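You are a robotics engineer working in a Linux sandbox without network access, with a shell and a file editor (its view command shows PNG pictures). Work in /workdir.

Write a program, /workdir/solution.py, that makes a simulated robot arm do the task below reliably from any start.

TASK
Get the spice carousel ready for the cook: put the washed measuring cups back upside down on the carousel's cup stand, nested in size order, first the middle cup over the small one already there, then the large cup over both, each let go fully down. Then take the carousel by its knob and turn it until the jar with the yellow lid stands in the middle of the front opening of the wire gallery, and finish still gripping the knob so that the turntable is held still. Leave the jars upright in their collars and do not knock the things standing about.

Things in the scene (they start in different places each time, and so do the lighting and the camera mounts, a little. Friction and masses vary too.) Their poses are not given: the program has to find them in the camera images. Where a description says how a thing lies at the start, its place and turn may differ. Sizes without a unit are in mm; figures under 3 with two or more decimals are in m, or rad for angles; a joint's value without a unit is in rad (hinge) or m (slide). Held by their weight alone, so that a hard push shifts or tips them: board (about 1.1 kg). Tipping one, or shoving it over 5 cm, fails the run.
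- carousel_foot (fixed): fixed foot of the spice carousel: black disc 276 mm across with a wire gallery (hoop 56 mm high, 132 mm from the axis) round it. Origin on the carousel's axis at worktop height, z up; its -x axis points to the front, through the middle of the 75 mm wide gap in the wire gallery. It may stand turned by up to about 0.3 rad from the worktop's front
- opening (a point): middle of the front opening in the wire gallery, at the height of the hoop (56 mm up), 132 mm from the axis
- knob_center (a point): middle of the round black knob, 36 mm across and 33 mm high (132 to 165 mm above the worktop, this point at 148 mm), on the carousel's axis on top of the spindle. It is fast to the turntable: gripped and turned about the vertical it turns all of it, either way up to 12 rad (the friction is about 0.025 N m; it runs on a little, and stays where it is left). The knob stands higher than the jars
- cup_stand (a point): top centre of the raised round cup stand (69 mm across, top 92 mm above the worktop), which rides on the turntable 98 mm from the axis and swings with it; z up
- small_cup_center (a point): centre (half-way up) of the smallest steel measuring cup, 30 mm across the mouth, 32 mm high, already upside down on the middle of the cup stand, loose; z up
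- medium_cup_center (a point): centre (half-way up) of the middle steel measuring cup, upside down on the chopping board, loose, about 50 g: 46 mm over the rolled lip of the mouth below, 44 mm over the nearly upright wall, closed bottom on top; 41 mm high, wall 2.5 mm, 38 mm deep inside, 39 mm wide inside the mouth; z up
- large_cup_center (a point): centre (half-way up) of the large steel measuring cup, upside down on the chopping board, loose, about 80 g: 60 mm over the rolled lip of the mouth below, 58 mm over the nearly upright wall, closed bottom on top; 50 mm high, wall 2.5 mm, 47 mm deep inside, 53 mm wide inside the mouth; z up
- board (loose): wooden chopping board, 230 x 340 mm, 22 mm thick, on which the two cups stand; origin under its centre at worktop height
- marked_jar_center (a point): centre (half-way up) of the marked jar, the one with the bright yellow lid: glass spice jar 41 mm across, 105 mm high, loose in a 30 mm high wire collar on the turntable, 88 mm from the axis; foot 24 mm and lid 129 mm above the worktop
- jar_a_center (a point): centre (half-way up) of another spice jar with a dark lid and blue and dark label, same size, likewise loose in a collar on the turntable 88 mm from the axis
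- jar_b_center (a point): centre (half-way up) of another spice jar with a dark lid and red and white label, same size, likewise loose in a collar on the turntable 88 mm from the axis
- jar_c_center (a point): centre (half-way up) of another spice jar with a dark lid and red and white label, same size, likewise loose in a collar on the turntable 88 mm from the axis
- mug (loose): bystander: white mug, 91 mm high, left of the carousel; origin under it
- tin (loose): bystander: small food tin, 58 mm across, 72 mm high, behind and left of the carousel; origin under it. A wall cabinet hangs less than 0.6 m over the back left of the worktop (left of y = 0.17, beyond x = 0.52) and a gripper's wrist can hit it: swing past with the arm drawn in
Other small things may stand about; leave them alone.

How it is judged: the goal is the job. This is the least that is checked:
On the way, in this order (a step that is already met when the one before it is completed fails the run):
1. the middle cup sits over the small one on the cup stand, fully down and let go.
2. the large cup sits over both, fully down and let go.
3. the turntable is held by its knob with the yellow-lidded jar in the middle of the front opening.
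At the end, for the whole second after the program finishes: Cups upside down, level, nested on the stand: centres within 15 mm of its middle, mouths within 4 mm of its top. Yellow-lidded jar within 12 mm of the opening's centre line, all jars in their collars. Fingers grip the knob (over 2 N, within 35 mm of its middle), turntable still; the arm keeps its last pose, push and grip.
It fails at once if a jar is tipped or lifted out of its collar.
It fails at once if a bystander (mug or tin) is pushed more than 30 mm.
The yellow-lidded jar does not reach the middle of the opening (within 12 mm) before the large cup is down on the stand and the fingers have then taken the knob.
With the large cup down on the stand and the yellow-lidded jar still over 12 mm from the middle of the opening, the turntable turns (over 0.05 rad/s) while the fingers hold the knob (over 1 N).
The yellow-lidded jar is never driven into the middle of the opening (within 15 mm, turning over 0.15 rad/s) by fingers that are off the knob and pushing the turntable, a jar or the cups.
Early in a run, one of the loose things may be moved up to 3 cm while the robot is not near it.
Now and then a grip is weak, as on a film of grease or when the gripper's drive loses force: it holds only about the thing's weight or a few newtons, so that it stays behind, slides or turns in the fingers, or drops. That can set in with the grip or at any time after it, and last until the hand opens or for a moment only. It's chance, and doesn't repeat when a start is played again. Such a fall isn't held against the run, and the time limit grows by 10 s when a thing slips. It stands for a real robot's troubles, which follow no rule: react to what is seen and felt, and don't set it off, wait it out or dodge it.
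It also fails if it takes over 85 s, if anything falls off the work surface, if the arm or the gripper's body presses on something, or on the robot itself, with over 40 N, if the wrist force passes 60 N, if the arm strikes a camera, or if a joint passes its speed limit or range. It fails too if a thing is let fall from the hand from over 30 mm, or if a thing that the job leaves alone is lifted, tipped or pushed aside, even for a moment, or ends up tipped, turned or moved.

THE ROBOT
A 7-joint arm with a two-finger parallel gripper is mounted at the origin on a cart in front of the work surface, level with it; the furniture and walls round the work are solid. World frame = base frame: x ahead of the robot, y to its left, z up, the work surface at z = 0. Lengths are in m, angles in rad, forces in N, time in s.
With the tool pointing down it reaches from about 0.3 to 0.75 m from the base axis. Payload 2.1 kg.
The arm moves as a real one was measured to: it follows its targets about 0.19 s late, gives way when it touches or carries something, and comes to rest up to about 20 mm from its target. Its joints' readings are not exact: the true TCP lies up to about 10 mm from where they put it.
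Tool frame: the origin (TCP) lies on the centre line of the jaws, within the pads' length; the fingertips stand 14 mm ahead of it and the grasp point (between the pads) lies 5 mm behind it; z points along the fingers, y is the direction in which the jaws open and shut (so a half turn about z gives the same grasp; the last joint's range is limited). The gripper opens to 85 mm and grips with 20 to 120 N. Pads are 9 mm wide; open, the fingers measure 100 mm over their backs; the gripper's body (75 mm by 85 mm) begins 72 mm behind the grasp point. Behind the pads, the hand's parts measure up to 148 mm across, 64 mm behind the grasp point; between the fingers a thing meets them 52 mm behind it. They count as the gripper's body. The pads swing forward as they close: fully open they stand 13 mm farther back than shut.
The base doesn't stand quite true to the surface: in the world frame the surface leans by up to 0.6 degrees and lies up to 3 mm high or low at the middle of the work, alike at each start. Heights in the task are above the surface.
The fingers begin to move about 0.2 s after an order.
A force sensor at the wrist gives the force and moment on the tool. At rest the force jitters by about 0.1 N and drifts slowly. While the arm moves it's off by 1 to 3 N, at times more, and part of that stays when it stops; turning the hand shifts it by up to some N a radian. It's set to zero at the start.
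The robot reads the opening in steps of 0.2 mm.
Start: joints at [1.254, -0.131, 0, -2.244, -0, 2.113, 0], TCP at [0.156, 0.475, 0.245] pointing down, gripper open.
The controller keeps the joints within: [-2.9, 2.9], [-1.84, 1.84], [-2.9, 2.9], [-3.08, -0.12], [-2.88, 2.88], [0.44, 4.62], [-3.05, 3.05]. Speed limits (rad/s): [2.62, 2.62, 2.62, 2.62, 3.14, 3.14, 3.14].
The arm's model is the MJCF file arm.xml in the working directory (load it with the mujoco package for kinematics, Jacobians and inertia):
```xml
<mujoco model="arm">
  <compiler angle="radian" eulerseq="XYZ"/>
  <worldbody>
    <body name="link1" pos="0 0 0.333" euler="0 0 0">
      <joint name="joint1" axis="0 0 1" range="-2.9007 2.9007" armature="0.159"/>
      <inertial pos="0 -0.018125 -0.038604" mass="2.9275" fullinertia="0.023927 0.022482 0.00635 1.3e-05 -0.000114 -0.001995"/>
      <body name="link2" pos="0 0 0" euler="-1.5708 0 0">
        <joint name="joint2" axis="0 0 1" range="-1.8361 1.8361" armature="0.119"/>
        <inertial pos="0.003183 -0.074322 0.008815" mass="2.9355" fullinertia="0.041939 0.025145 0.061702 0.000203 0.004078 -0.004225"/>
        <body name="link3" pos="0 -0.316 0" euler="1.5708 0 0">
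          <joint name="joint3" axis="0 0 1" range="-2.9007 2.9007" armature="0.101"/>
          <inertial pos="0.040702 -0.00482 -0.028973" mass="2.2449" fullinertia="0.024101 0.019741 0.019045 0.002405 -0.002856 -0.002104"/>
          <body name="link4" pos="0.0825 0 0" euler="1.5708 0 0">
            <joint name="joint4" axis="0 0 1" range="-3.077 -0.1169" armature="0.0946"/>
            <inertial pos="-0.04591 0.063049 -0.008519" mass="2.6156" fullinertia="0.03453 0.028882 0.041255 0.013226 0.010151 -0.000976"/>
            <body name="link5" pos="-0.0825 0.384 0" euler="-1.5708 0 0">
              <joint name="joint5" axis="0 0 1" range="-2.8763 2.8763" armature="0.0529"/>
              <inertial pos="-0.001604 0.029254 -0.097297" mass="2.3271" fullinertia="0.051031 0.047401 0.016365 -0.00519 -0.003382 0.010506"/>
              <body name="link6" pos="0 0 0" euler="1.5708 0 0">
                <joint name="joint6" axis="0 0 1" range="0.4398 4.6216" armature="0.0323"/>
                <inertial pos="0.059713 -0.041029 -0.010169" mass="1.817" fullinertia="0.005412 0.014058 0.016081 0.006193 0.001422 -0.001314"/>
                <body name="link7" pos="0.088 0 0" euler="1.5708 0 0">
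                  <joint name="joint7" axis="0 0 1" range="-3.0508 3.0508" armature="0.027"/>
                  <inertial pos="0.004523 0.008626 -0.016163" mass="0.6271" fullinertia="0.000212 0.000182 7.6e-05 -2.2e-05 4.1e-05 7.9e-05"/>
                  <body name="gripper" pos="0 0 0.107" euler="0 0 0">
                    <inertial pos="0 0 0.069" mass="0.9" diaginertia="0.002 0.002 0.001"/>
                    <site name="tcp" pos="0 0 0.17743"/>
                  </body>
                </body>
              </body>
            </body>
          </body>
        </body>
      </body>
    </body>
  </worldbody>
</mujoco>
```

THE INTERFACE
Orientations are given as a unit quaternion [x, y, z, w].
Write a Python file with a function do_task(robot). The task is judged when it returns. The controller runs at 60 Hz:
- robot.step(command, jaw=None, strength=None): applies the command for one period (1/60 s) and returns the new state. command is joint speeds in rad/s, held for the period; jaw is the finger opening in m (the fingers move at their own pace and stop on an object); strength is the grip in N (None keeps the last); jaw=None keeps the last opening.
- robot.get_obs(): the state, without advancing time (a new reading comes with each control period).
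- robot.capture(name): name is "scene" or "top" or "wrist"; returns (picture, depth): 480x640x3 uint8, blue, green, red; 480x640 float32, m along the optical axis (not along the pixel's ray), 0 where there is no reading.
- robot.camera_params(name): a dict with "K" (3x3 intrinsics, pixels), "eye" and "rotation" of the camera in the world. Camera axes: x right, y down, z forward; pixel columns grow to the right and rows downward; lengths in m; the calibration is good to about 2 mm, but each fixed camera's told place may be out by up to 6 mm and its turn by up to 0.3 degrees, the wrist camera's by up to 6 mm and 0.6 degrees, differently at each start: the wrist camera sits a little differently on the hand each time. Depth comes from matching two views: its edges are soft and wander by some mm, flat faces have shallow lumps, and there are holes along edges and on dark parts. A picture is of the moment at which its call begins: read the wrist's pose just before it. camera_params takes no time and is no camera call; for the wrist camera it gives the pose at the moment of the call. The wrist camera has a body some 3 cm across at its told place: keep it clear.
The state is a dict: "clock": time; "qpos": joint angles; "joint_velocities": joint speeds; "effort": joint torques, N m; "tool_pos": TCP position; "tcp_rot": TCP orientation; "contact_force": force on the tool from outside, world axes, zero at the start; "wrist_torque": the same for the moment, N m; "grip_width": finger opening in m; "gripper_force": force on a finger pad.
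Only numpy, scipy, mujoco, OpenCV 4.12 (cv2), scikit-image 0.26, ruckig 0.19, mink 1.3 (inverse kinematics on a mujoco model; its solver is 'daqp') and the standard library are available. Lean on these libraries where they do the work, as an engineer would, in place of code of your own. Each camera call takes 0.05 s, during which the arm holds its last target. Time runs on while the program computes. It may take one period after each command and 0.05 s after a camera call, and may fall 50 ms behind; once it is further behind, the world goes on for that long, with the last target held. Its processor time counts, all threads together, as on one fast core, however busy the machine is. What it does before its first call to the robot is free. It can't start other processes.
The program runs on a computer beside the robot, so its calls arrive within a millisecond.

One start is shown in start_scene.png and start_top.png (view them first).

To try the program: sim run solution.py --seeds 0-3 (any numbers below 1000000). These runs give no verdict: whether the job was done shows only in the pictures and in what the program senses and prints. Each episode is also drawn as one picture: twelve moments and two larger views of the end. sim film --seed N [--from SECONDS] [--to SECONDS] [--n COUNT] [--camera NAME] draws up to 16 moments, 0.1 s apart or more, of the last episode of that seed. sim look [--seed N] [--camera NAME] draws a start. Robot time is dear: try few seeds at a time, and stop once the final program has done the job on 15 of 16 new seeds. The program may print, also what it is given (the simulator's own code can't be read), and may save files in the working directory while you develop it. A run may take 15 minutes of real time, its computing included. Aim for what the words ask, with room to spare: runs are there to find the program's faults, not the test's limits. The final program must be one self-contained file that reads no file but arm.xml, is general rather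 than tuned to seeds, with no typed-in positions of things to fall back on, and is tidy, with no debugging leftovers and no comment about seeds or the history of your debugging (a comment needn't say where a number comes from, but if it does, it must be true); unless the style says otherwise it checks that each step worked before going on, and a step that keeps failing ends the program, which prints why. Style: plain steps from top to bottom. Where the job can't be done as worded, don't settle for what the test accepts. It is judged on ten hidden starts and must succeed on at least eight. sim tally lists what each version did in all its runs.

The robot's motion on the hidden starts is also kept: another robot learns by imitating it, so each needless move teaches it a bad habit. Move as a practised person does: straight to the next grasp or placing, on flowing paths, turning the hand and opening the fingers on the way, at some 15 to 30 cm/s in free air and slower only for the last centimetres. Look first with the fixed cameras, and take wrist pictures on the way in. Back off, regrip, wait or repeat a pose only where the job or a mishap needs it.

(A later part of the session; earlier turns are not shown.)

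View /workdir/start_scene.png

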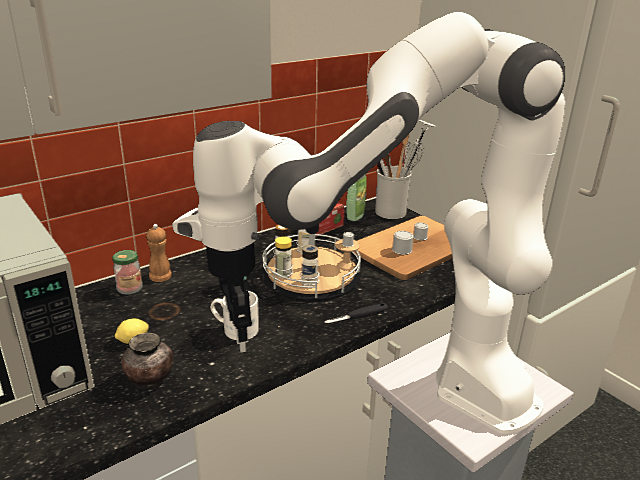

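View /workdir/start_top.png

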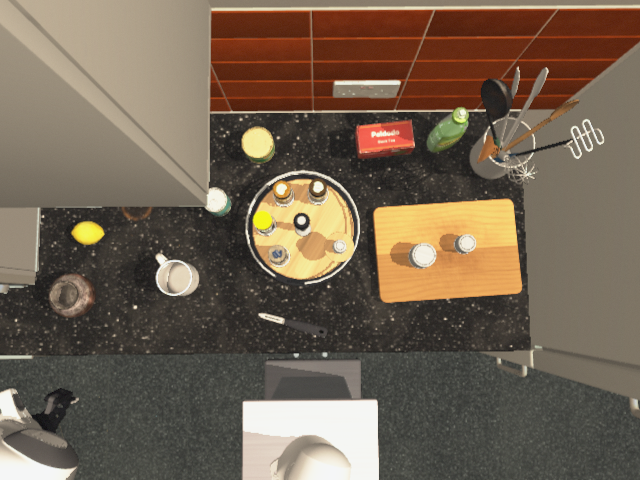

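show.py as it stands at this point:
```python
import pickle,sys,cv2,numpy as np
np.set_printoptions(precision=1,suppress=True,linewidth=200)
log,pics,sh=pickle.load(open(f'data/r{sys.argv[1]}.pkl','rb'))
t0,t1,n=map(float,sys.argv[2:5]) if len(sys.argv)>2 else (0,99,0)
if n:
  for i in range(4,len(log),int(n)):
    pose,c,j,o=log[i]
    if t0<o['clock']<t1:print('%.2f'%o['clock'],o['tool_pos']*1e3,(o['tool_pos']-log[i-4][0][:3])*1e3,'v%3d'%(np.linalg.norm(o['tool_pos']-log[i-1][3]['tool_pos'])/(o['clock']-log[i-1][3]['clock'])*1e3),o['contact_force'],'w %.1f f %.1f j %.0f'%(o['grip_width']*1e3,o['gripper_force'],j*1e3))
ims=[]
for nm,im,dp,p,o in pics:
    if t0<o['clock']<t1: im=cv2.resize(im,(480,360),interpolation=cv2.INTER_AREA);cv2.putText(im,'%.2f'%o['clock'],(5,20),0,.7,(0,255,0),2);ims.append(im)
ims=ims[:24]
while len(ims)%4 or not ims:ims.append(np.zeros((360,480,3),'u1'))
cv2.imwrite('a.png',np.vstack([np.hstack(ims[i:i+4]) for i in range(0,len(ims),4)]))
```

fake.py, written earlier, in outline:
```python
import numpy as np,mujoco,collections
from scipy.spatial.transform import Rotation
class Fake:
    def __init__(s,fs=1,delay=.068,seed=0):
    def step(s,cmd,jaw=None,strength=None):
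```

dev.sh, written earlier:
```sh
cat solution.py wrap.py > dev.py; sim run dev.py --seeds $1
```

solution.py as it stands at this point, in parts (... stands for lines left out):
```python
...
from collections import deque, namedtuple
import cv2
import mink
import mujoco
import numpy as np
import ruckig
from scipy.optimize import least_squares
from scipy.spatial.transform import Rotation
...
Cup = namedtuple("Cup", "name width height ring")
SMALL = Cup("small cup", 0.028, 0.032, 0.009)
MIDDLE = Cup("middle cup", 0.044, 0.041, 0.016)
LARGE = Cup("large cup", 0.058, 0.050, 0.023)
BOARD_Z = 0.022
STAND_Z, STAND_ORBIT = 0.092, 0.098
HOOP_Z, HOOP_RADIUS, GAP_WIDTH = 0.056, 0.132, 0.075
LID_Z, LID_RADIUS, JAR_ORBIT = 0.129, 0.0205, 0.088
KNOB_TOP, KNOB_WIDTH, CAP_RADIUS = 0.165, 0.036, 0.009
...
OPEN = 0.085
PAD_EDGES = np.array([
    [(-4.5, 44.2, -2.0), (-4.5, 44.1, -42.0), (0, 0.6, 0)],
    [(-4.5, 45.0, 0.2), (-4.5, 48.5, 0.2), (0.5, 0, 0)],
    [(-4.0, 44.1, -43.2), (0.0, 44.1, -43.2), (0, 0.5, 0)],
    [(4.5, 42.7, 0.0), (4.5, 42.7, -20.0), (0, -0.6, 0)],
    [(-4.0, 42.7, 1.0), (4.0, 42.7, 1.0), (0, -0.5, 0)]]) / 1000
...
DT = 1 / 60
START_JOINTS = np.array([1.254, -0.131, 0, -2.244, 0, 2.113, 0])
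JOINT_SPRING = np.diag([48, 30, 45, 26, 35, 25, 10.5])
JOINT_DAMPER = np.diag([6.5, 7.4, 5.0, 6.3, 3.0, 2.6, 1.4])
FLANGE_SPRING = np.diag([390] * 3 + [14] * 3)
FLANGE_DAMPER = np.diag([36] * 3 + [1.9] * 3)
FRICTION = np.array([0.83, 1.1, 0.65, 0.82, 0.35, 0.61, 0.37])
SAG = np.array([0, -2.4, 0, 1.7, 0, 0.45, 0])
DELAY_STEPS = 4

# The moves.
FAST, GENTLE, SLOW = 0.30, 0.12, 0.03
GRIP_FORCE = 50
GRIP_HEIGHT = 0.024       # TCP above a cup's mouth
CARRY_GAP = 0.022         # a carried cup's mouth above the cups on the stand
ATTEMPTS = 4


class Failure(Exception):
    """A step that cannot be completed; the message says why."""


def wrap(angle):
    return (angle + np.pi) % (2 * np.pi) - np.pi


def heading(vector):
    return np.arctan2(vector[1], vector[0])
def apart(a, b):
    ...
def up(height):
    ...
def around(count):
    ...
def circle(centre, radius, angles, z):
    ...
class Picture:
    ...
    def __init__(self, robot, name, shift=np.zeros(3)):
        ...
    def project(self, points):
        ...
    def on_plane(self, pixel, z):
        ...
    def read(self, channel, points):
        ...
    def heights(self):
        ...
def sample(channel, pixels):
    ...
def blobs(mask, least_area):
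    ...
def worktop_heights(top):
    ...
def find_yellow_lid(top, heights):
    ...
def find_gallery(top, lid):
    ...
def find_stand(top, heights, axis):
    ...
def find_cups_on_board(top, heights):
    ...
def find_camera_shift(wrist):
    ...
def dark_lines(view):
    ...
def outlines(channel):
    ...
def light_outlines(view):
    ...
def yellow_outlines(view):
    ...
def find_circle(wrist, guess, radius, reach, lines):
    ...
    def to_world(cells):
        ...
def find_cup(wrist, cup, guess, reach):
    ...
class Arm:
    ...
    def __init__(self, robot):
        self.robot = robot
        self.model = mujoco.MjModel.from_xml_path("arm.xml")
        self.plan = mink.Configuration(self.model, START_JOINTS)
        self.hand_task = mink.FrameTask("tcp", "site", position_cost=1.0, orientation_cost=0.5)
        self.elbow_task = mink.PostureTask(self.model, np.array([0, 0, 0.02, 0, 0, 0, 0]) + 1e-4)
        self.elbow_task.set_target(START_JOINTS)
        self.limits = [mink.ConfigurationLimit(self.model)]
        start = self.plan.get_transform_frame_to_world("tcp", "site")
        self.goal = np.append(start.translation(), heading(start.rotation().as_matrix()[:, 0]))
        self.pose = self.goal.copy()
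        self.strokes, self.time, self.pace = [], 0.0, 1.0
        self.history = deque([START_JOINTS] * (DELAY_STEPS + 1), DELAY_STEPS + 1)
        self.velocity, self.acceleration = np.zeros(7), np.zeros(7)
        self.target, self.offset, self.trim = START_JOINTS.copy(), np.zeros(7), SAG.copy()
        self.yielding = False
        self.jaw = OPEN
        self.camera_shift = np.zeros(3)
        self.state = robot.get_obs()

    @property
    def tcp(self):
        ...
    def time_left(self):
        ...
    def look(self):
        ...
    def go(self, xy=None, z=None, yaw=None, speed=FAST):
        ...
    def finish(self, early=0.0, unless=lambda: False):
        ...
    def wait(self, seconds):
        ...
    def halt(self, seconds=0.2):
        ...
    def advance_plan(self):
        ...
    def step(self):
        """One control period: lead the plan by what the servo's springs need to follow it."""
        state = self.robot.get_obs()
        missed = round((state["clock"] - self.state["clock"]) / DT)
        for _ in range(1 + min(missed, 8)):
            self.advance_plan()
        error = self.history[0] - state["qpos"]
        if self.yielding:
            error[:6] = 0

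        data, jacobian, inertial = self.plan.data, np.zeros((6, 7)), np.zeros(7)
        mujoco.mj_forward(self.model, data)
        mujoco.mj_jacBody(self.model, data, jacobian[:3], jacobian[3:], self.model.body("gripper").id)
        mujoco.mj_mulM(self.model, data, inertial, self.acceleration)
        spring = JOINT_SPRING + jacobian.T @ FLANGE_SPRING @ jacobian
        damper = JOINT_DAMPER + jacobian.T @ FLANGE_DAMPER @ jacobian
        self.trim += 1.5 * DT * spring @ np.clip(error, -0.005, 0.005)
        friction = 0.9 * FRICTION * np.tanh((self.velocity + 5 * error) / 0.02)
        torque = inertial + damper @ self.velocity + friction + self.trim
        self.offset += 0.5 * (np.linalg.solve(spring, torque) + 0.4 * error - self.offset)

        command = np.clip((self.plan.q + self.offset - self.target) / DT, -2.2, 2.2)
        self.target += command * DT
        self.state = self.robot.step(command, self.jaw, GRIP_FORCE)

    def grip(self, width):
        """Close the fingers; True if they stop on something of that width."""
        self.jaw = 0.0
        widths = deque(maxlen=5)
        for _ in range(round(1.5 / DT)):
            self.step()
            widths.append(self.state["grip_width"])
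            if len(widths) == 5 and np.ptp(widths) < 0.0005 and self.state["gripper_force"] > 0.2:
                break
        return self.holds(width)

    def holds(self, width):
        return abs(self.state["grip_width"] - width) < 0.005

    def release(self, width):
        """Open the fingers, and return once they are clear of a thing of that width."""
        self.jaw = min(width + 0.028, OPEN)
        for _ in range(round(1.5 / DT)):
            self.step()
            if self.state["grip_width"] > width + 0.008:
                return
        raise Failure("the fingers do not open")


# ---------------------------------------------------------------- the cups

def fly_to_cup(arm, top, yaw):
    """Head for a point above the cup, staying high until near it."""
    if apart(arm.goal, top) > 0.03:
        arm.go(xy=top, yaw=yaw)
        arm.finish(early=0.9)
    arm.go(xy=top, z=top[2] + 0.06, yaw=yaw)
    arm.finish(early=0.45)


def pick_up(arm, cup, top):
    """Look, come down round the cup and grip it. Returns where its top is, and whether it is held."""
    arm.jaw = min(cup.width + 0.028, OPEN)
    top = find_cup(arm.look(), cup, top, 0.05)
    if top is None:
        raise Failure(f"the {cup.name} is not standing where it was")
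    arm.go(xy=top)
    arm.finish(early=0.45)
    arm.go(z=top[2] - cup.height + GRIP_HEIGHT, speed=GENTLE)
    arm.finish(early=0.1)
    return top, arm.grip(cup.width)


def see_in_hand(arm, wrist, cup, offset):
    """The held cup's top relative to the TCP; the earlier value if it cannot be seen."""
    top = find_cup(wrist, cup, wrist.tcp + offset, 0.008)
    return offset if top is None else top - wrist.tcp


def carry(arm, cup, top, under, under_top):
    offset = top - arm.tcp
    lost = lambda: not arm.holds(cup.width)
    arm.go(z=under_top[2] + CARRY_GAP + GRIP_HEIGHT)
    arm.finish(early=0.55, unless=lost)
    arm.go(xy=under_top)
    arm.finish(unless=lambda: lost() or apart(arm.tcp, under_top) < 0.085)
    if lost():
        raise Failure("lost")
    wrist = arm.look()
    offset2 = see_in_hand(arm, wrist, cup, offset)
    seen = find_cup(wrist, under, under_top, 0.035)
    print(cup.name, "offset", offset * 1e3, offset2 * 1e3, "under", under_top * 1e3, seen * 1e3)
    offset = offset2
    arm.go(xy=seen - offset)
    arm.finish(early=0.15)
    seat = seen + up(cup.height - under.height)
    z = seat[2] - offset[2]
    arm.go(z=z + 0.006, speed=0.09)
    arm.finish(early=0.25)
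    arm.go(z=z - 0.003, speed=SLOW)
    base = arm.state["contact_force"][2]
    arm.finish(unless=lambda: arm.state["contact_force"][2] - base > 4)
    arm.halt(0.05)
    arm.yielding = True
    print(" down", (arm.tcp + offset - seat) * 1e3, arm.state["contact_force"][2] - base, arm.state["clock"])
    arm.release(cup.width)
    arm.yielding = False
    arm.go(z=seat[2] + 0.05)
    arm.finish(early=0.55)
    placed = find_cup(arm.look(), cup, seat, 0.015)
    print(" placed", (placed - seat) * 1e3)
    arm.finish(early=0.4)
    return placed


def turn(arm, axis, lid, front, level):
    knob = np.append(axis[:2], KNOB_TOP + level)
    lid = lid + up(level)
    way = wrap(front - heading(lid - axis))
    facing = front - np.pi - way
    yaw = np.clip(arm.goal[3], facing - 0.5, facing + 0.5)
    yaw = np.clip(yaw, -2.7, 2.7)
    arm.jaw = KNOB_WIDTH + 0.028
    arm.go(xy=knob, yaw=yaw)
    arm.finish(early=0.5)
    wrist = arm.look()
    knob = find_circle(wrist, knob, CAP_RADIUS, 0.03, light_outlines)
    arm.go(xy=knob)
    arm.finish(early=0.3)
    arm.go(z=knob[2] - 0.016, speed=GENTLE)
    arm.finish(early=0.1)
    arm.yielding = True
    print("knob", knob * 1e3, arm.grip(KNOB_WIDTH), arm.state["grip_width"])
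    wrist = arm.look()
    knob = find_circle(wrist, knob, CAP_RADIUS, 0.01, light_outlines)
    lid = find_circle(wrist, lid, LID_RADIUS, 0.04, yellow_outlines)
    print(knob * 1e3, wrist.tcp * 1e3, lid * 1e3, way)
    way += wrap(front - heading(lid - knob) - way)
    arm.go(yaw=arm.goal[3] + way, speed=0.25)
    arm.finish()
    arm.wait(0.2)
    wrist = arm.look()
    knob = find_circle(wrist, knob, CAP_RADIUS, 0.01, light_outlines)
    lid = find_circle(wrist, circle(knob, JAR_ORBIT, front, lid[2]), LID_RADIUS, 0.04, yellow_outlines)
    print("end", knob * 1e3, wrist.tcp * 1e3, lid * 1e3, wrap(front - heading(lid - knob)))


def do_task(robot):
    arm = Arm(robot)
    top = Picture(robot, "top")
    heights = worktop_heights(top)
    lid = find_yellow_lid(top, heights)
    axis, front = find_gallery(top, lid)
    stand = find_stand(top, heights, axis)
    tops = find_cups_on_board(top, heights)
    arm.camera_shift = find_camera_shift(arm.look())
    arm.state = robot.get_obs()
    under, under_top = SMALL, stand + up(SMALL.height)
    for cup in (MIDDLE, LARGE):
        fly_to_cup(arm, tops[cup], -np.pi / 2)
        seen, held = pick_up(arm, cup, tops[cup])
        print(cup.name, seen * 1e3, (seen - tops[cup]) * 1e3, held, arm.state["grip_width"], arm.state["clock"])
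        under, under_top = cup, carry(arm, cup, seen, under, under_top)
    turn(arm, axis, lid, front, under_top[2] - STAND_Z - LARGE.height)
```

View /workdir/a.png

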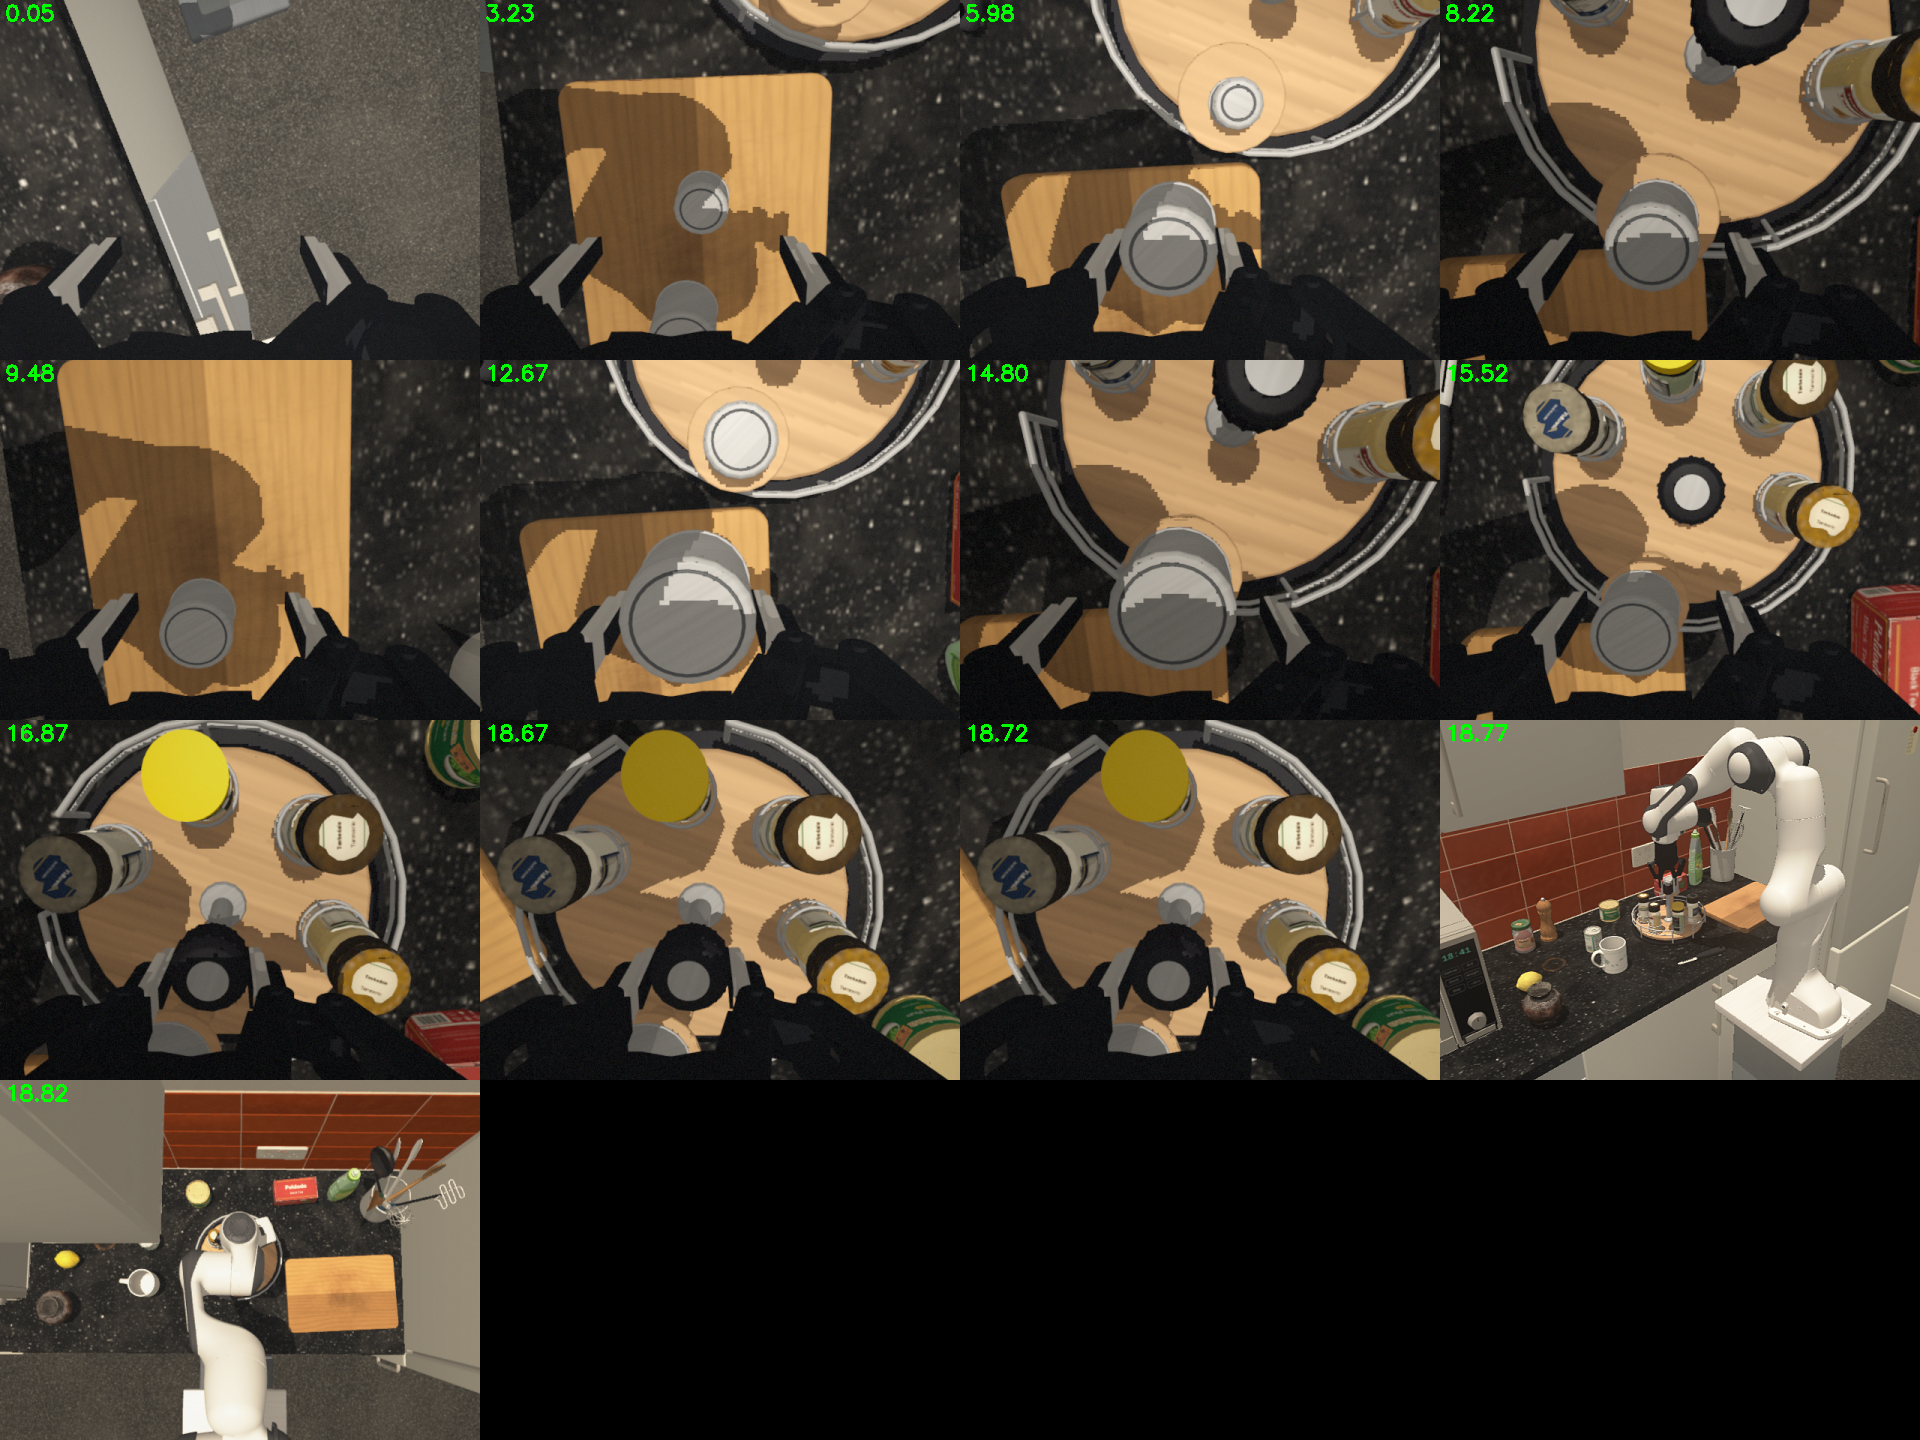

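```bash
cd /workdir; python show.py 57923 4.9 8.6 12 | cut -c1-140
python - <<'E'
import re
s=open('solution.py').read()
s=s.replace("""        torque = inertial + damper @ self.velocity + friction + self.trim
        self.offset += 0.5 * (np.linalg.solve(spring, torque) + 0.4 * error - self.offset)
""","""        torque = inertial + damper @ (self.velocity + 1.5 * DT * self.acceleration) + friction + self.trim
        self.offset += 0.5 * (np.linalg.solve(spring, torque) + 0.4 * error - self.offset)
""")
open('solution.py','w').write(s)
E
cat > t2.py <<'E'
import numpy as np,sys
from fake import Fake
np.set_printoptions(precision=1,suppress=True,linewidth=200)
src=open('solution.py').read()
for lead in('0','1','1.5','2'):
 for ds in(3,4):
  g={};exec(src.replace('1.5 * DT * self.acc',lead+' * DT * self.acc').replace('DELAY_STEPS = 4','DELAY_STEPS = %d'%ds),g)
  f=Fake(delay=.062)
  for _ in range(20):f.step(np.zeros(7))
  a=g['Arm'](f);L=[];st=a.step
  def step():st();L.append((a.pose[:3].copy(),a.tcp))
  a.step=step
  def snap():
      for _ in range(3):f.step(np.zeros(7))
  a.go(xy=[.45,-.27],yaw=-1.57);a.finish(.9);a.go(z=.125);a.finish(.45);snap();a.go(xy=[.452,-.28]);a.finish(.45);a.go(z=.05,speed=.12);a.finish();n=len(L);a.wait(.4)
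  r=np.abs(np.array([l[1] for l in L[n:]])-a.goal[:3]).max(0)
  a.go(z=.17);a.finish(.55);a.go(xy=[.52,-.1]);a.finish(.55);snap();a.go(xy=[.523,-.11]);a.finish(.15);n=len(L);a.go(z=.12,speed=.09);a.finish();a.wait(.3)
  P=np.array([l[1] for l in L[n+15:]])-a.goal[:3]
  print(lead,ds,r*1e3,np.abs(P[:,:2]).max(0)*1e3,P[:,2].min()*1e3,np.abs(np.diff(f.cmds,axis=0)).mean())
E
python t2.py
```

```text
4.93 [ 512.9 -381.6   51.4] [ 1.6 -2.7 -0.7] v  8 [-7.4  7.1  0.2] w 68.4 f 0.0 j 0
5.13 [ 513.1 -381.4   52.6] [ 1.8 -2.4  0.5] v 30 [-6.7  7.2  0.5] w 43.7 f 51.2 j 0
5.33 [ 511.8 -380.4   52. ] [ 0.5 -1.4 -0.6] v 14 [-7.8  7.2 -0.9] w 43.7 f 51.2 j 0
5.53 [ 510.8 -379.5   60.2] [-0.5 -0.5 -5.3] v107 [-6.8  7.1 -1.3] w 43.7 f 51.2 j 0
5.73 [ 511.1 -379.5   99.3] [-0.2 -0.5 -2.4] v249 [-8.   8.9 -1.3] w 43.7 f 51.2 j 0
5.93 [ 511.4 -378.3  146.3] [-0.1 -1.   3.2] v199 [-7.3  6.5  0.1] w 43.7 f 51.2 j 0
6.13 [ 513.9 -359.7  169.3] [ 0.2 -1.2  2.5] v168 [-6.2  6.4  0.5] w 43.7 f 51.2 j 0
6.33 [ 520.1 -311.3  168.2] [ 1.   1.8 -1.8] v299 [-8.   6.3 -2.4] w 43.7 f 51.2 j 0
6.53 [ 527.6 -248.8  168.6] [ 1.7  5.3 -1.4] v309 [-7.   7.7 -0.5] w 43.7 f 51.2 j 0
6.73 [ 533.2 -190.2  170.9] [0.3 4.3 0.9] v289 [-8.1  4.5  1.4] w 43.7 f 51.2 j 0
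6.93 [ 539.3 -131.6  170.5] [-0.6  3.3  0.5] v302 [-10.3   7.3  -0.5] w 43.7 f 51.2 j 0
7.18 [547.2 -64.1 169.7] [-0.8  4.9 -0.3] v206 [-8.6  9.3 -1.7] w 43.7 f 51.2 j 0
7.38 [552.5 -46.2 170.5] [-0.7  4.9  0.5] v 25 [-7.6  8.2 -0.3] w 43.7 f 51.2 j 0
7.58 [554.4 -50.6 169.7] [-0.3  0.3  0.5] v 21 [-7.9  6.8 -0.2] w 43.7 f 51.2 j 0
7.78 [554.5 -50.9 158.4] [-0.3  0.   1.3] v 97 [-7.6  6.1  0.8] w 43.7 f 51.2 j 0
7.98 [554.2 -50.9 137.4] [-0.6  0.1 -1.7] v 99 [-7.9  7.2  0.3] w 43.7 f 51.2 j 0
8.18 [554.5 -50.9 124.1] [-0.2  0.  -2.3] v 33 [-7.1  7.3 -1.2] w 43.7 f 51.2 j 0
8.38 [555.8 -51.  121.3] [ 1.  -0.1  1.4] v 10 [-7.2  7.3  0.8] w 43.7 f 51.2 j 0
8.58 [556.2 -51.  121.3] [ 1.4 -0.1  2.4] v  0 [-7.4  7.5  0.5] w 43.7 f 51.3 j 72
0 3 [0.6 1.7 3. ] [0.6 1.2] -2.1496202969002454 0.018425670866705813
0 4 [0.5 0.5 2.1] [0.6 0.3] -1.1948967311879444 0.017926158121718716
1 3 [0.5 1.8 2.3] [0.5 0.8] -1.32086833981776 0.01840139155211591
1 4 [0.3 0.6 1.2] [0.5 0.5] -0.4381512697303469 0.017596562426611957
1.5 3 [0.5 1.8 1.9] [0.4 0.8] -0.9343208725774987 0.018262409021606585
1.5 4 [0.2 0.7 0.8] [0.5 0.3] -0.061713790991707596 0.017299390161930925
2 3 [0.5 1.9 1.5] [0.4 0.9] -0.5385594892353407 0.018089673471406924
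2 4 [0.1 0.9 0.4] [0.7 0.2] 0.2855147509520095 0.017097508799866473
```

```bash
cd /workdir; cat > t3.py <<'E'
import numpy as np,pickle
from fake import Fake
np.set_printoptions(precision=1,suppress=True,linewidth=200)
log,pics,sh=pickle.load(open('data/r11418.pkl','rb'))
for dl in(.05,.057,.062,.068):
    f=Fake(delay=dl);E=[]
    for pose,c,j,o in log[:800]:
        while f.d.time<o['clock']-1.5/60: f.step(np.zeros(7))
        s=f.step(c);E.append(np.r_[s['qpos']-o['qpos'],s['tool_pos']-o['tool_pos']])
    E=np.array(E)*1e3;print(dl,np.sqrt(np.mean(np.square(E),0)),E[100],E[235])
E
python t3.py
python - <<'E'
s=open('solution.py').read()
s=s.replace("""        self.trim += 1.5 * DT * spring @ np.clip(error, -0.005, 0.005)
""","""        calm = 1 / (1 + np.sum((jacobian[:3] @ self.velocity / 0.08) ** 2))
        self.trim += 2 * calm * DT * spring @ np.clip(error, -0.005, 0.005)
""")
open('solution.py','w').write(s)
E
sed -i "s/for lead in('0','1','1.5','2')/for lead,dl in(('1.5',.055),('1.5',.065),('2',.055),('2',.065))/; s/delay=.062/delay=dl/; s/print(lead/print(dl,lead/" t2.py; python t2.py
```

```text
0.05 [8.2 9.4 0.1 5.7 0.  4.9 6.1 2.1 3.1 2.5] [-20.   24.8  -0.   13.6   0.    1.2   1.9   5.2  -4.5  -1.5] [-0.1  5.3 -0.1 -0.6 -0.   5.3 -0.5 -0.4  0.1 -2.5]
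0.057 [5.7 8.1 0.1 5.  0.  3.6 4.4 1.7 2.  2. ] [-13.8  24.5  -0.   13.5   0.    1.2   1.    4.5  -2.6  -1.5] [-0.1  4.3 -0.1 -0.6 -0.   4.3 -0.5 -0.4  0.1 -2. ]
0.062 [3.9 7.5 0.1 4.5 0.  2.7 3.1 1.5 1.3 1.7] [-9.1 24.4 -0.  13.4  0.   1.2  0.3  3.9 -1.1 -1.4] [-0.2  3.4 -0.1 -0.6 -0.   3.4 -0.5 -0.4  0.1 -1.6]
0.068 [1.5 6.9 0.1 4.3 0.  1.7 1.8 1.1 0.7 1.3] [-2.9 24.2 -0.  13.3  0.   1.2 -0.6  3.2  0.8 -1.4] [-0.2  2.2 -0.1 -0.6 -0.   2.2 -0.5 -0.4  0.1 -1.1]
0.055 1.5 3 [0.2 0.7 0.3] [0.6 0.4] -0.3569385718814322 0.01739529163587627
0.055 1.5 4 [0.4 0.3 0.5] [0.7 0.5] 0.10818711062632325 0.016929471965337495
0.065 1.5 3 [0.2 0.9 0.7] [0.7 0.3] -0.6975593968084615 0.017687796824613817
0.065 1.5 4 [0.3 0.6 0.1] [0.6 0.4] -0.17579743630832811 0.01718000515174015
0.055 2 3 [0.3 0.8 0.1] [0.5 0.2] -0.1963823745662896 0.017164228773810672
0.055 2 4 [0.6 0.4 0.9] [0.6 0.2] 0.3201896841720786 0.01692443831079363
0.065 2 3 [0.3 1.  0.3] [0.6 0.3] -0.49346737544150865 0.017450714739232327
0.065 2 4 [0.4 0.7 0.4] [0.7 0.2] -0.020797311395509555 0.017060377024767478
```

```bash
cd /workdir; python - <<'E'
s=open('solution.py').read()
s=s[:s.index('# ---------------------------------------------------------------- the cups')]
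s=s.replace("""        calm = 1 / (1 + np.sum((jacobian[:3] @ self.velocity / 0.08) ** 2))
""","""        calm = 1 / (1 + np.sum((self.velocity / 0.25) ** 2))
""")
s=s.replace('''def wrap(angle):''','''class Mishap(Exception):
    """A step that went wrong and can be tried again."""


def wrap(angle):''')
s=s.replace("CARRY_GAP = 0.022 ","CARRY_GAP = 0.025 ").replace("ATTEMPTS = 4","""CUP_YAW = -np.pi / 2      # the wrist camera leads on the way from the board to the stand
ATTEMPTS = 4""")
s=s.replace('''        self.state = robot.get_obs()

    @property''','''        self.state = None

    @property''').replace('''        missed = round((state["clock"] - self.state["clock"]) / DT)
''','''        missed = round((state["clock"] - self.state["clock"]) / DT) if self.state else 0
''')
s=s.replace('''    def release(self, width):
        """Open the fingers, and return once they are clear of a thing of that width."""
        self.jaw = min(width + 0.028, OPEN)
        for _ in range(round(1.5 / DT)):
            self.step()
            if self.state["grip_width"] > width + 0.008:
                return
''','''    def open_for(self, width):
        self.jaw = min(width + 0.028, OPEN)

    def release(self, width):
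        """Open the fingers, and return once they are clear of a thing of that width."""
        self.open_for(width)
        for _ in range(round(1.5 / DT)):
            self.step()
            if self.state["grip_width"] > width + 0.006:
                self.yielding = False
                return
''').replace('''        self.jaw = 0.0
        widths = deque(maxlen=5)
        for _ in range(round(1.5 / DT)):
            self.step()
            widths.append(self.state["grip_width"])
            if len(widths) == 5 and np.ptp(widths) < 0.0005 and self.state["gripper_force"] > 0.2:
                break
''','''        self.jaw = 0.0
        widths = deque(maxlen=4)
        for _ in range(round(1.5 / DT)):
            self.step()
            widths.append(self.state["grip_width"])
            if widths[-1] < width + 0.005:
                self.yielding = True
                if np.ptp(widths) < 0.0005:
                    break
''')
s+='''# ---------------------------------------------------------------- the cups

class Hold:
    """A cup in the fingers: where it stood, and where its top is relative to the TCP."""

    def __init__(self, arm, cup, top):
        self.arm, self.cup, self.home = arm, cup, top
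        self.offset = top - arm.tcp
        self.update(arm.look())
        self.first_offset = self.offset

    def lost(self):
        return not self.arm.holds(self.cup.width)

    def update(self, wrist):
        top = find_cup(wrist, self.cup, wrist.tcp + self.offset, 0.012)
        if top is not None:
            self.offset = top - wrist.tcp
        return top is not None

    def check(self, wrist, slide):
        """Raise a Mishap if the cup is gone, has turned, or has slid down more than `slide`."""
        seen = self.update(wrist)
        moved = self.offset - self.first_offset
        print("  moved", seen, moved * 1e3, round(self.arm.state["gripper_force"], 1))
        if not seen or self.lost() or moved[2] < -slide or np.hypot(*moved[:2]) > 0.003:
            raise Mishap("it slipped in the fingers")

    def finish(self, early=0.0, unless=lambda: False):
        """Arm.finish, with a Mishap if the cup drops."""
        done = self.arm.finish(early, lambda: self.lost() or unless())
        if self.lost():
            raise Mishap("it dropped")
        return done


def reach_for(arm, cup, top):
    """Fly to the cup, look on the way in and come down round it. Returns where its top is."""
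    if apart(arm.goal, top) > 0.03:
        arm.go(xy=top, yaw=CUP_YAW)
        arm.finish(early=0.8)
    arm.open_for(cup.width)
    arm.go(xy=top, z=top[2] + 0.065, yaw=CUP_YAW)
    arm.finish(early=0.4)
    top = find_cup(arm.look(), cup, top, 0.055)
    if top is None:
        raise Mishap("it is not where it was")
    arm.go(xy=top)
    arm.finish(early=0.45)
    arm.go(z=top[2] - cup.height + GRIP_HEIGHT, speed=GENTLE)
    arm.finish(early=0.15)
    return top


def lift(arm, hold, under_top):
    """Lift the cup clear of the stand, and check that it comes along."""
    arm.yielding = False
    start = arm.tcp[2]
    arm.go(z=under_top[2] + CARRY_GAP + hold.cup.height - hold.offset[2])
    hold.finish(unless=lambda: arm.tcp[2] > start + 0.008)
    hold.check(arm.look(), slide=0.003)
    hold.finish(early=0.55)


def carry(arm, hold, under, under_top):
    """Bring the cup over the one on the stand, seen before it is hidden. Returns that one's top."""
    viewpoint = circle(under_top, 0.075, CUP_YAW, 0)
    seen = None
    if arm.tcp[1] < viewpoint[1] - 0.02:
        arm.go(xy=under_top)
        hold.finish(unless=lambda: arm.tcp[1] > viewpoint[1] - 0.01)
        wrist = arm.look()
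        seen = find_cup(wrist, under, under_top, 0.035)
    if seen is None:
        hold.finish()
        arm.go(xy=viewpoint)
        hold.finish()
        wrist = arm.look()
        seen = find_cup(wrist, under, under_top, 0.07)
    if seen is None:
        raise Failure(f"the {under.name} is not standing on the stand")
    hold.check(wrist, slide=0.016)
    arm.go(xy=seen - hold.offset, z=seen[2] + CARRY_GAP - 0.003 + hold.cup.height - hold.offset[2])
    hold.finish(early=0.25)
    return seen


def lower(arm, hold, seat):
    """Lower the cup until it rests; True if its top is then at the height of `seat`."""
    z = seat[2] - hold.offset[2]
    weight = arm.state["contact_force"][2]

    def pressing():
        return arm.state["contact_force"][2] - weight > 6

    arm.go(z=z + 0.005, speed=GENTLE)
    if hold.finish(early=0.35, unless=pressing):
        arm.go(z=z - 0.002, speed=SLOW)
        hold.finish(unless=pressing)
    arm.yielding = True
    arm.halt(0.05)
    print("  down", (arm.tcp + hold.offset - seat) * 1e3, round(arm.state["contact_force"][2] - weight, 1))
    if arm.tcp[2] > z + 0.003:
        hold.update(arm.look())
    return arm.tcp[2] + hold.offset[2] < seat[2] + 0.003


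def let_go(arm, cup, seat):
    """Open and start to rise. Returns where the cup's top is seen on the way up, or None."""
    arm.release(cup.width)
    arm.go(z=seat[2] + 0.042)
    arm.finish(early=0.55)
    top = find_cup(arm.look(), cup, seat, 0.015)
    arm.finish(early=0.4)
    return top


def is_seated(top, seat):
    return top is not None and apart(top, seat) < 0.009 and abs(top[2] - seat[2]) < 0.004


def put_back(arm, hold, safe_z):
    """Stand a badly held cup where it was taken from, to take it afresh."""
    arm.yielding = False
    if apart(arm.tcp, hold.home) > 0.015:
        arm.go(z=max(arm.goal[2], safe_z - hold.offset[2]))
        hold.finish(early=0.2)
        arm.go(xy=hold.home - hold.first_offset)
        hold.finish(early=0.2)
    lower(arm, hold, hold.home)


def search(arm, cup, seat):
    """Rise and look for a cup that is not in the hand: on the stand, or round about below."""
    spot = arm.tcp
    arm.go(z=0.2)
    arm.finish()
    arm.wait(0.3)
    wrist = arm.look()
    top = find_cup(wrist, cup, seat, 0.04)
    if top is None:
        top = find_cup(wrist, cup, np.append(spot[:2], BOARD_Z + cup.height), 0.13)
    if top is None:
        raise Failure(f"the {cup.name} is not standing upside down anywhere in sight")
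    return top


def nest(arm, cup, top, under, under_top):
    """Put the cup whose top is near `top` over the one on the stand. Returns where its top ends."""
    rise = up(cup.height - under.height)
    for _ in range(ATTEMPTS):
        hold = None
        try:
            top = reach_for(arm, cup, top)
            if not arm.grip(cup.width):
                raise Mishap("the fingers did not close on it")
            hold = Hold(arm, cup, top)
            print(cup.name, top * 1e3, hold.offset * 1e3, round(arm.state["clock"], 1))
            lift(arm, hold, under_top)
            under_top = carry(arm, hold, under, under_top)
            if not lower(arm, hold, under_top + rise):
                raise Mishap(f"it caught on the {under.name}")
            top = let_go(arm, cup, under_top + rise)
            print("  placed", None if top is None else (top - under_top - rise) * 1e3)
            if not is_seated(top, under_top + rise):
                raise Mishap("it is not fully down")
            return top
        except Mishap as mishap:
            print(f"{cup.name}: {mishap}", arm.state["clock"], arm.tcp * 1e3)
            top = recover(arm, cup, hold, under_top, rise)
            if is_seated(top, under_top + rise):
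                return top
    raise Failure(f"the {cup.name} could not be put on the stand in {ATTEMPTS} tries")


def recover(arm, cup, hold, under_top, rise):
    """Get the hand free after a mishap and find the cup again. Returns where its top is."""
    arm.halt()
    if hold and not hold.lost():
        try:
            put_back(arm, hold, under_top[2] + CARRY_GAP + cup.height)
            top = let_go(arm, cup, hold.home)
            if top is not None:
                return top
        except Mishap:
            arm.halt()
    arm.release(cup.width)
    return search(arm, cup, under_top + rise)


# ---------------------------------------------------------------- the turntable

def take_knob(arm, knob, jar_heading, front):
    """Grip the knob with the wrist camera over the yellow lid. Returns where the knob's top is."""
    facing = front - np.pi - wrap(front - jar_heading)
    yaw = np.clip(np.clip(arm.goal[3], facing - 0.5, facing + 0.5), -2.75, 2.75)
    arm.open_for(KNOB_WIDTH)
    arm.go(xy=knob, yaw=yaw)
    arm.finish(early=0.45)
    seen = find_circle(arm.look(), knob, CAP_RADIUS, 0.03, light_outlines)
    if seen is None:
        raise Mishap("the knob is not in sight")
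    arm.go(xy=seen)
    arm.finish(early=0.35)
    arm.go(z=seen[2] - 0.015, speed=GENTLE)
    arm.finish(early=0.15)
    if not arm.grip(KNOB_WIDTH):
        raise Mishap("the fingers did not close on the knob")
    return seen


def see_jar(arm, knob, expected):
    """The yellow lid's heading from the axis and the hand's yaw, at the same moment."""
    wrist = arm.look()
    yaw = heading(wrist.hand.as_matrix()[:, 0])
    guess = circle(knob, JAR_ORBIT, expected(yaw), knob[2] - KNOB_TOP + LID_Z)
    lid = find_circle(wrist, guess, LID_RADIUS, 0.045, yellow_outlines)
    if lid is None or abs(apart(lid, knob) - JAR_ORBIT) > 0.01:
        raise Failure("the yellow lid is not in sight in its collar")
    return heading(lid - knob), yaw


def turn_to_front(arm, knob, jar, front):
    """Turn the knob until the yellow-lidded jar is at the heading `front`, and keep hold of it."""
    for _ in range(ATTEMPTS):
        try:
            knob = take_knob(arm, knob, jar, front)
            jar, yaw = see_jar(arm, knob, lambda _: jar)
            bearing = jar - yaw
            for _ in range(ATTEMPTS):
                way = wrap(front - jar)
                if abs(way) > 2.5 and way * (yaw - (front - np.pi)) > 0:
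                    way -= np.copysign(2 * np.pi, way)
                arm.go(yaw=arm.goal[3] + way, speed=0.25)
                while arm.time_left > 0:
                    arm.wait(0.35)
                    jar, yaw = see_jar(arm, knob, lambda yaw: yaw + bearing)
                    print("  turn %.3f %.3f %.0f" % (wrap(front - jar), wrap(jar - yaw - bearing), arm.state["gripper_force"]), end="")
                    if abs(wrap(jar - yaw - bearing)) > 0.12:
                        raise Mishap("the knob slipped in the fingers")
                if arm.state["gripper_force"] < 8:
                    raise Mishap("the grip on the knob is weak")
                if abs(wrap(front - jar)) * JAR_ORBIT < 0.004:
                    return
            raise Mishap("the jar does not settle in the opening")
        except Mishap as mishap:
            print(f"turntable: {mishap}")
            arm.halt(0.4)
            arm.release(KNOB_WIDTH)
    raise Failure(f"the jar could not be turned to the opening in {ATTEMPTS} tries")


# ---------------------------------------------------------------- the job

def do_task(robot):
    arm = Arm(robot)
    try:
        # 1. Look from above, and locate the wrist camera on the hand.
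        top = Picture(robot, "top")
        heights = worktop_heights(top)
        lid = find_yellow_lid(top, heights)
        axis, front = find_gallery(top, lid)
        stand = find_stand(top, heights, axis)
        cups = find_cups_on_board(top, heights)
        arm.camera_shift = find_camera_shift(arm.look())

        # 2. The middle cup over the small one, then the large cup over both.
        stack = nest(arm, MIDDLE, cups[MIDDLE], SMALL, stand + up(SMALL.height))
        stack = nest(arm, LARGE, cups[LARGE], MIDDLE, stack)

        # 3. Turn the yellow-lidded jar to the opening and keep holding the knob.
        knob = np.append(axis[:2], stack[2] - LARGE.height - STAND_Z + KNOB_TOP)
        turn_to_front(arm, knob, heading(lid - axis), front)
        print("Done.")
    except Failure as failure:
        arm.halt()
        print(f"Stopped: {failure}")
'''
open('solution.py','w').write(s)
E
sh dev.sh 2-9
```

```text
seed 2: ran (20.56 s, 0.16 s of it while the program computed)
  peaks (forces smoothed over 0.04 s; joint_speed as a share of its limit): {'wrist_N': 10.33, 'joint_speed': 0.42}
  printed:
    middle cup [ 498.4 -400.    67.4] [-0.1  2.7 17.4] 5.3
      moved True [ 0.  -0.1 -0.1] 52.7
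      moved True [ 0.1 -0.   0.1] 52.7
      down [ 1.3 -0.9  2.4] -0.8
      placed [ 1.  -1.2  2.3]
    large cup [ 460.5 -286.4   75.5] [-0.4  1.6 25.9] 11.2
      moved True [ 0.1 -0.1 -0.1] 53.8
      moved True [ 0.2 -0.1 -0. ] 53.8
      down [ 1.4 -0.5  1. ] 0.1
      placed [ 1.  -0.6  1.1]
      turn 2.055 -0.000 55  turn 1.624 0.005 55  turn 1.164 0.011 55  turn 0.703 0.016 55  turn 0.241 0.021 55  turn -0.027 0.023 55  turn -0.030 0.023 55Done.
    finished 19.0 grip 54.5 33.6
    tag 30291
seed 3: ran (23.32 s, 0.14 s of it while the program computed)
  peaks (forces smoothed over 0.04 s; joint_speed as a share of its limit): {'wrist_N': 9.72, 'joint_speed': 0.42}
  printed:
    middle cup [ 465.6 -299.3   67.6] [-0.1  2.4 16.4] 4.9
      moved True [ 0.  -0.1 -0.1] 52.7
      moved True [ 0.1 -0.1 -0. ] 52.7
      down [ 1.3 -0.4  2.1] 0.8
      placed [ 1.2 -0.7  1.9]
    large cup [ 449.7 -403.3   77.8] [-0.1  1.1 25.2] 10.7
      moved True [ 0.1 -0.1 -0.1] 55.2
      moved True [ 0.1 -0.1 -0.1] 55.2
      down [ 1.2 -1.5  2.1] 0.1
      placed [ 1.1 -1.6  1.7]
      turn -2.820 0.002 53  turn -2.393 -0.000 54  turn -1.935 -0.004 55  turn -1.475 -0.009 55  turn -1.016 -0.013 54  turn -0.562 -0.013 54  turn -0.117 -0.017 53  turn 0.018 -0.017 53Done.
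    finished 21.8 grip 53.0 33.8
    tag 29642
seed 4: ran (19.02 s, 0.12 s of it while the program computed)
  peaks (forces smoothed over 0.04 s; joint_speed as a share of its limit): {'wrist_N': 10.6, 'joint_speed': 0.35}
  printed:
    middle cup [ 492.7 -297.    68. ] [-0.4  2.1 16. ] 5.0
      moved True [ 0.  -0.1 -0.1] 52.1
      moved True [ 0. -0. -0.] 52.1
      down [ 1.3 -1.2  2.2] -0.1
      placed [ 1.4 -1.4  1.9]
    large cup [ 482.1 -392.9   77.6] [-0.3  0.9 25.6] 10.9
      moved True [ 0.1 -0.1 -0.1] 54.9
      moved True [ 0.1 -0.1 -0. ] 54.9
      down [ 1.  -1.6  1.9] 0.7
      placed [ 0.8 -2.   1.6]
      turn 0.420 0.000 53  turn 0.064 0.005 53  turn -0.010 0.007 53Done.
    finished 17.5 grip 52.5 33.9
    tag 28400
seed 5: ran (18.95 s, 0.07 s of it while the program computed)
  peaks (forces smoothed over 0.04 s; joint_speed as a share of its limit): {'wrist_N': 8.22, 'joint_speed': 0.38}
  printed:
    middle cup [ 479.8 -417.1   67.6] [-0.2  2.6 16.9] 5.3
      moved True [ 0.  -0.1 -0.1] 51.8
      moved True [ 0.  -0.1 -0.1] 51.8
      down [ 1.  -0.7  1.3] 0.0
      placed [ 0.9 -1.   1.1]
    large cup [ 481.  -298.4   76.6] [-0.4  0.2 25.1] 11.3
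      moved True [ 0.1 -0.1 -0. ] 53.6
      moved True [ 0.2 -0.1 -0. ] 53.6
      down [ 1.1 -1.1  1.2] 1.0
      placed [ 0.8 -1.3  1. ]
      turn 0.511 0.000 52  turn 0.116 0.005 52  turn -0.005 0.005 52Done.
    finished 17.5 grip 51.9 33.9
    tag 69384
seed 6: ran (19.54 s, 0.06 s of it while the program computed)
  peaks (forces smoothed over 0.04 s; joint_speed as a share of its limit): {'wrist_N': 9.54, 'joint_speed': 0.42}
  printed:
    middle cup [ 414.9 -263.1   66.3] [-0.3  2.5 15.8] 4.6
      moved True [ 0.  -0.1 -0.1] 51.2
      moved True [ 0.  -0.1 -0.1] 51.2
      down [ 1.4 -0.2  1.6] 0.2
      placed [ 1.2 -0.2  1.4]
    large cup [ 405.  -371.7   76.5] [-0.2  1.  25.3] 10.6
      moved True [ 0.1 -0.1 -0.1] 55.0
      moved True [ 0.1 -0.2 -0.1] 55.0
      down [ 1.5 -1.3  1.9] -0.1
      placed [ 1.2 -1.6  1.5]
      turn 1.284 -0.000 52  turn 0.855 0.004 52  turn 0.397 0.008 51  turn 0.015 0.014 52  turn -0.021 0.014 52Done.
    finished 18.0 grip 51.5 33.9
    tag 69811
seed 7: ran (21.63 s, 0.05 s of it while the program computed)
  peaks (forces smoothed over 0.04 s; joint_speed as a share of its limit): {'wrist_N': 10.17, 'joint_speed': 0.52}
  printed:
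    middle cup [ 457.5 -386.6   68.4] [-0.4  3.2 16.2] 5.2
      moved True [ 0.  -0.1 -0.1] 52.8
      moved True [ 0.1 -0.1 -0. ] 52.8
      down [ 1.3 -0.6  2.2] 1.1
      placed [ 1.  -1.   1.9]
    large cup [ 474.2 -277.6   77.2] [-0.1  1.5 25.2] 11.1
      moved True [ 0.1 -0.1 -0.1] 53.7
      moved True [ 0.2 -0.1 -0.1] 53.7
      down [ 1.8 -0.7  2.7] 0.4
      placed [ 1.  -0.8  1.7]
      turn 2.888 -0.001 56  turn 2.463 -0.003 56  turn 2.010 -0.004 57  turn 1.556 -0.005 56  turn 1.105 -0.008 56  turn 0.651 -0.008 55  turn 0.196 -0.006 55  turn -0.002 -0.005 56  turn -0.002 -0.005 56Done.
    finished 20.2 grip 55.5 33.8
    tag 27912
seed 8: ran (19.3 s, 0.07 s of it while the program computed)
  peaks (forces smoothed over 0.04 s; joint_speed as a share of its limit): {'wrist_N': 10.88, 'joint_speed': 0.33}
  printed:
    middle cup [ 515.9 -262.9   67.4] [ 0.1  2.5 17.2] 4.9
      moved True [ 0.1 -0.1 -0.1] 51.6
      moved True [ 0.1 -0.1 -0. ] 51.6
      down [ 1.5 -0.3  2.1] 0.6
      placed [ 1.3 -0.4  2.1]
    large cup [ 485.9 -370.6   77.4] [ 0.1  1.7 25.7] 10.8
      moved True [ 0.1 -0.1 -0.1] 53.5
      moved True [-0.  -0.1 -1.4] 30.2
      down [ 0.9 -1.1 -0.1] 0.4
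      placed [ 0.2 -1.4  1.6]
      turn 0.298 -0.000 56  turn 0.017 0.003 56  turn -0.007 0.004 56Done.
    finished 17.9 grip 56.4 33.6
    tag 41731
seed 9: ran (18.8 s, 0.07 s of it while the program computed)
  peaks (forces smoothed over 0.04 s; joint_speed as a share of its limit): {'wrist_N': 8.98, 'joint_speed': 0.38}
  printed:
    middle cup [ 475.7 -258.9   65.9] [-0.1  1.9 17.3] 4.8
      moved True [ 0.1 -0.1 -0.1] 51.7
      moved True [ 0.1 -0.  -0. ] 51.7
      down [1.  0.4 0.5] 0.4
      placed [0.9 0.3 0.7]
    large cup [ 485.3 -373.    76.6] [-0.2  2.  26. ] 10.7
      moved True [ 0.1 -0.1 -0.1] 55.4
      moved True [ 0.1 -0.1 -0. ] 55.4
      down [ 0.9 -0.2  0.6] 1.8
      placed [ 0.6 -0.6  0.8]
      turn 0.007 -0.000 56  turn 0.000 0.000 56Done.
    finished 17.4 grip 55.9 33.8
    tag 70018
seed 2 drawn, picture: /workdir/pics/film_18_2.png
seed 3 drawn, picture: /workdir/pics/film_18_3.png
seed 4 drawn, picture: /workdir/pics/film_18_4.png
seed 5 drawn, picture: /workdir/pics/film_18_5.png
seed 6 drawn, picture: /workdir/pics/film_18_6.png
seed 7 drawn, picture: /workdir/pics/film_18_7.png
seed 8 drawn, picture: /workdir/pics/film_18_8.png
seed 9 drawn, picture: /workdir/pics/film_18_9.png
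8 run
```

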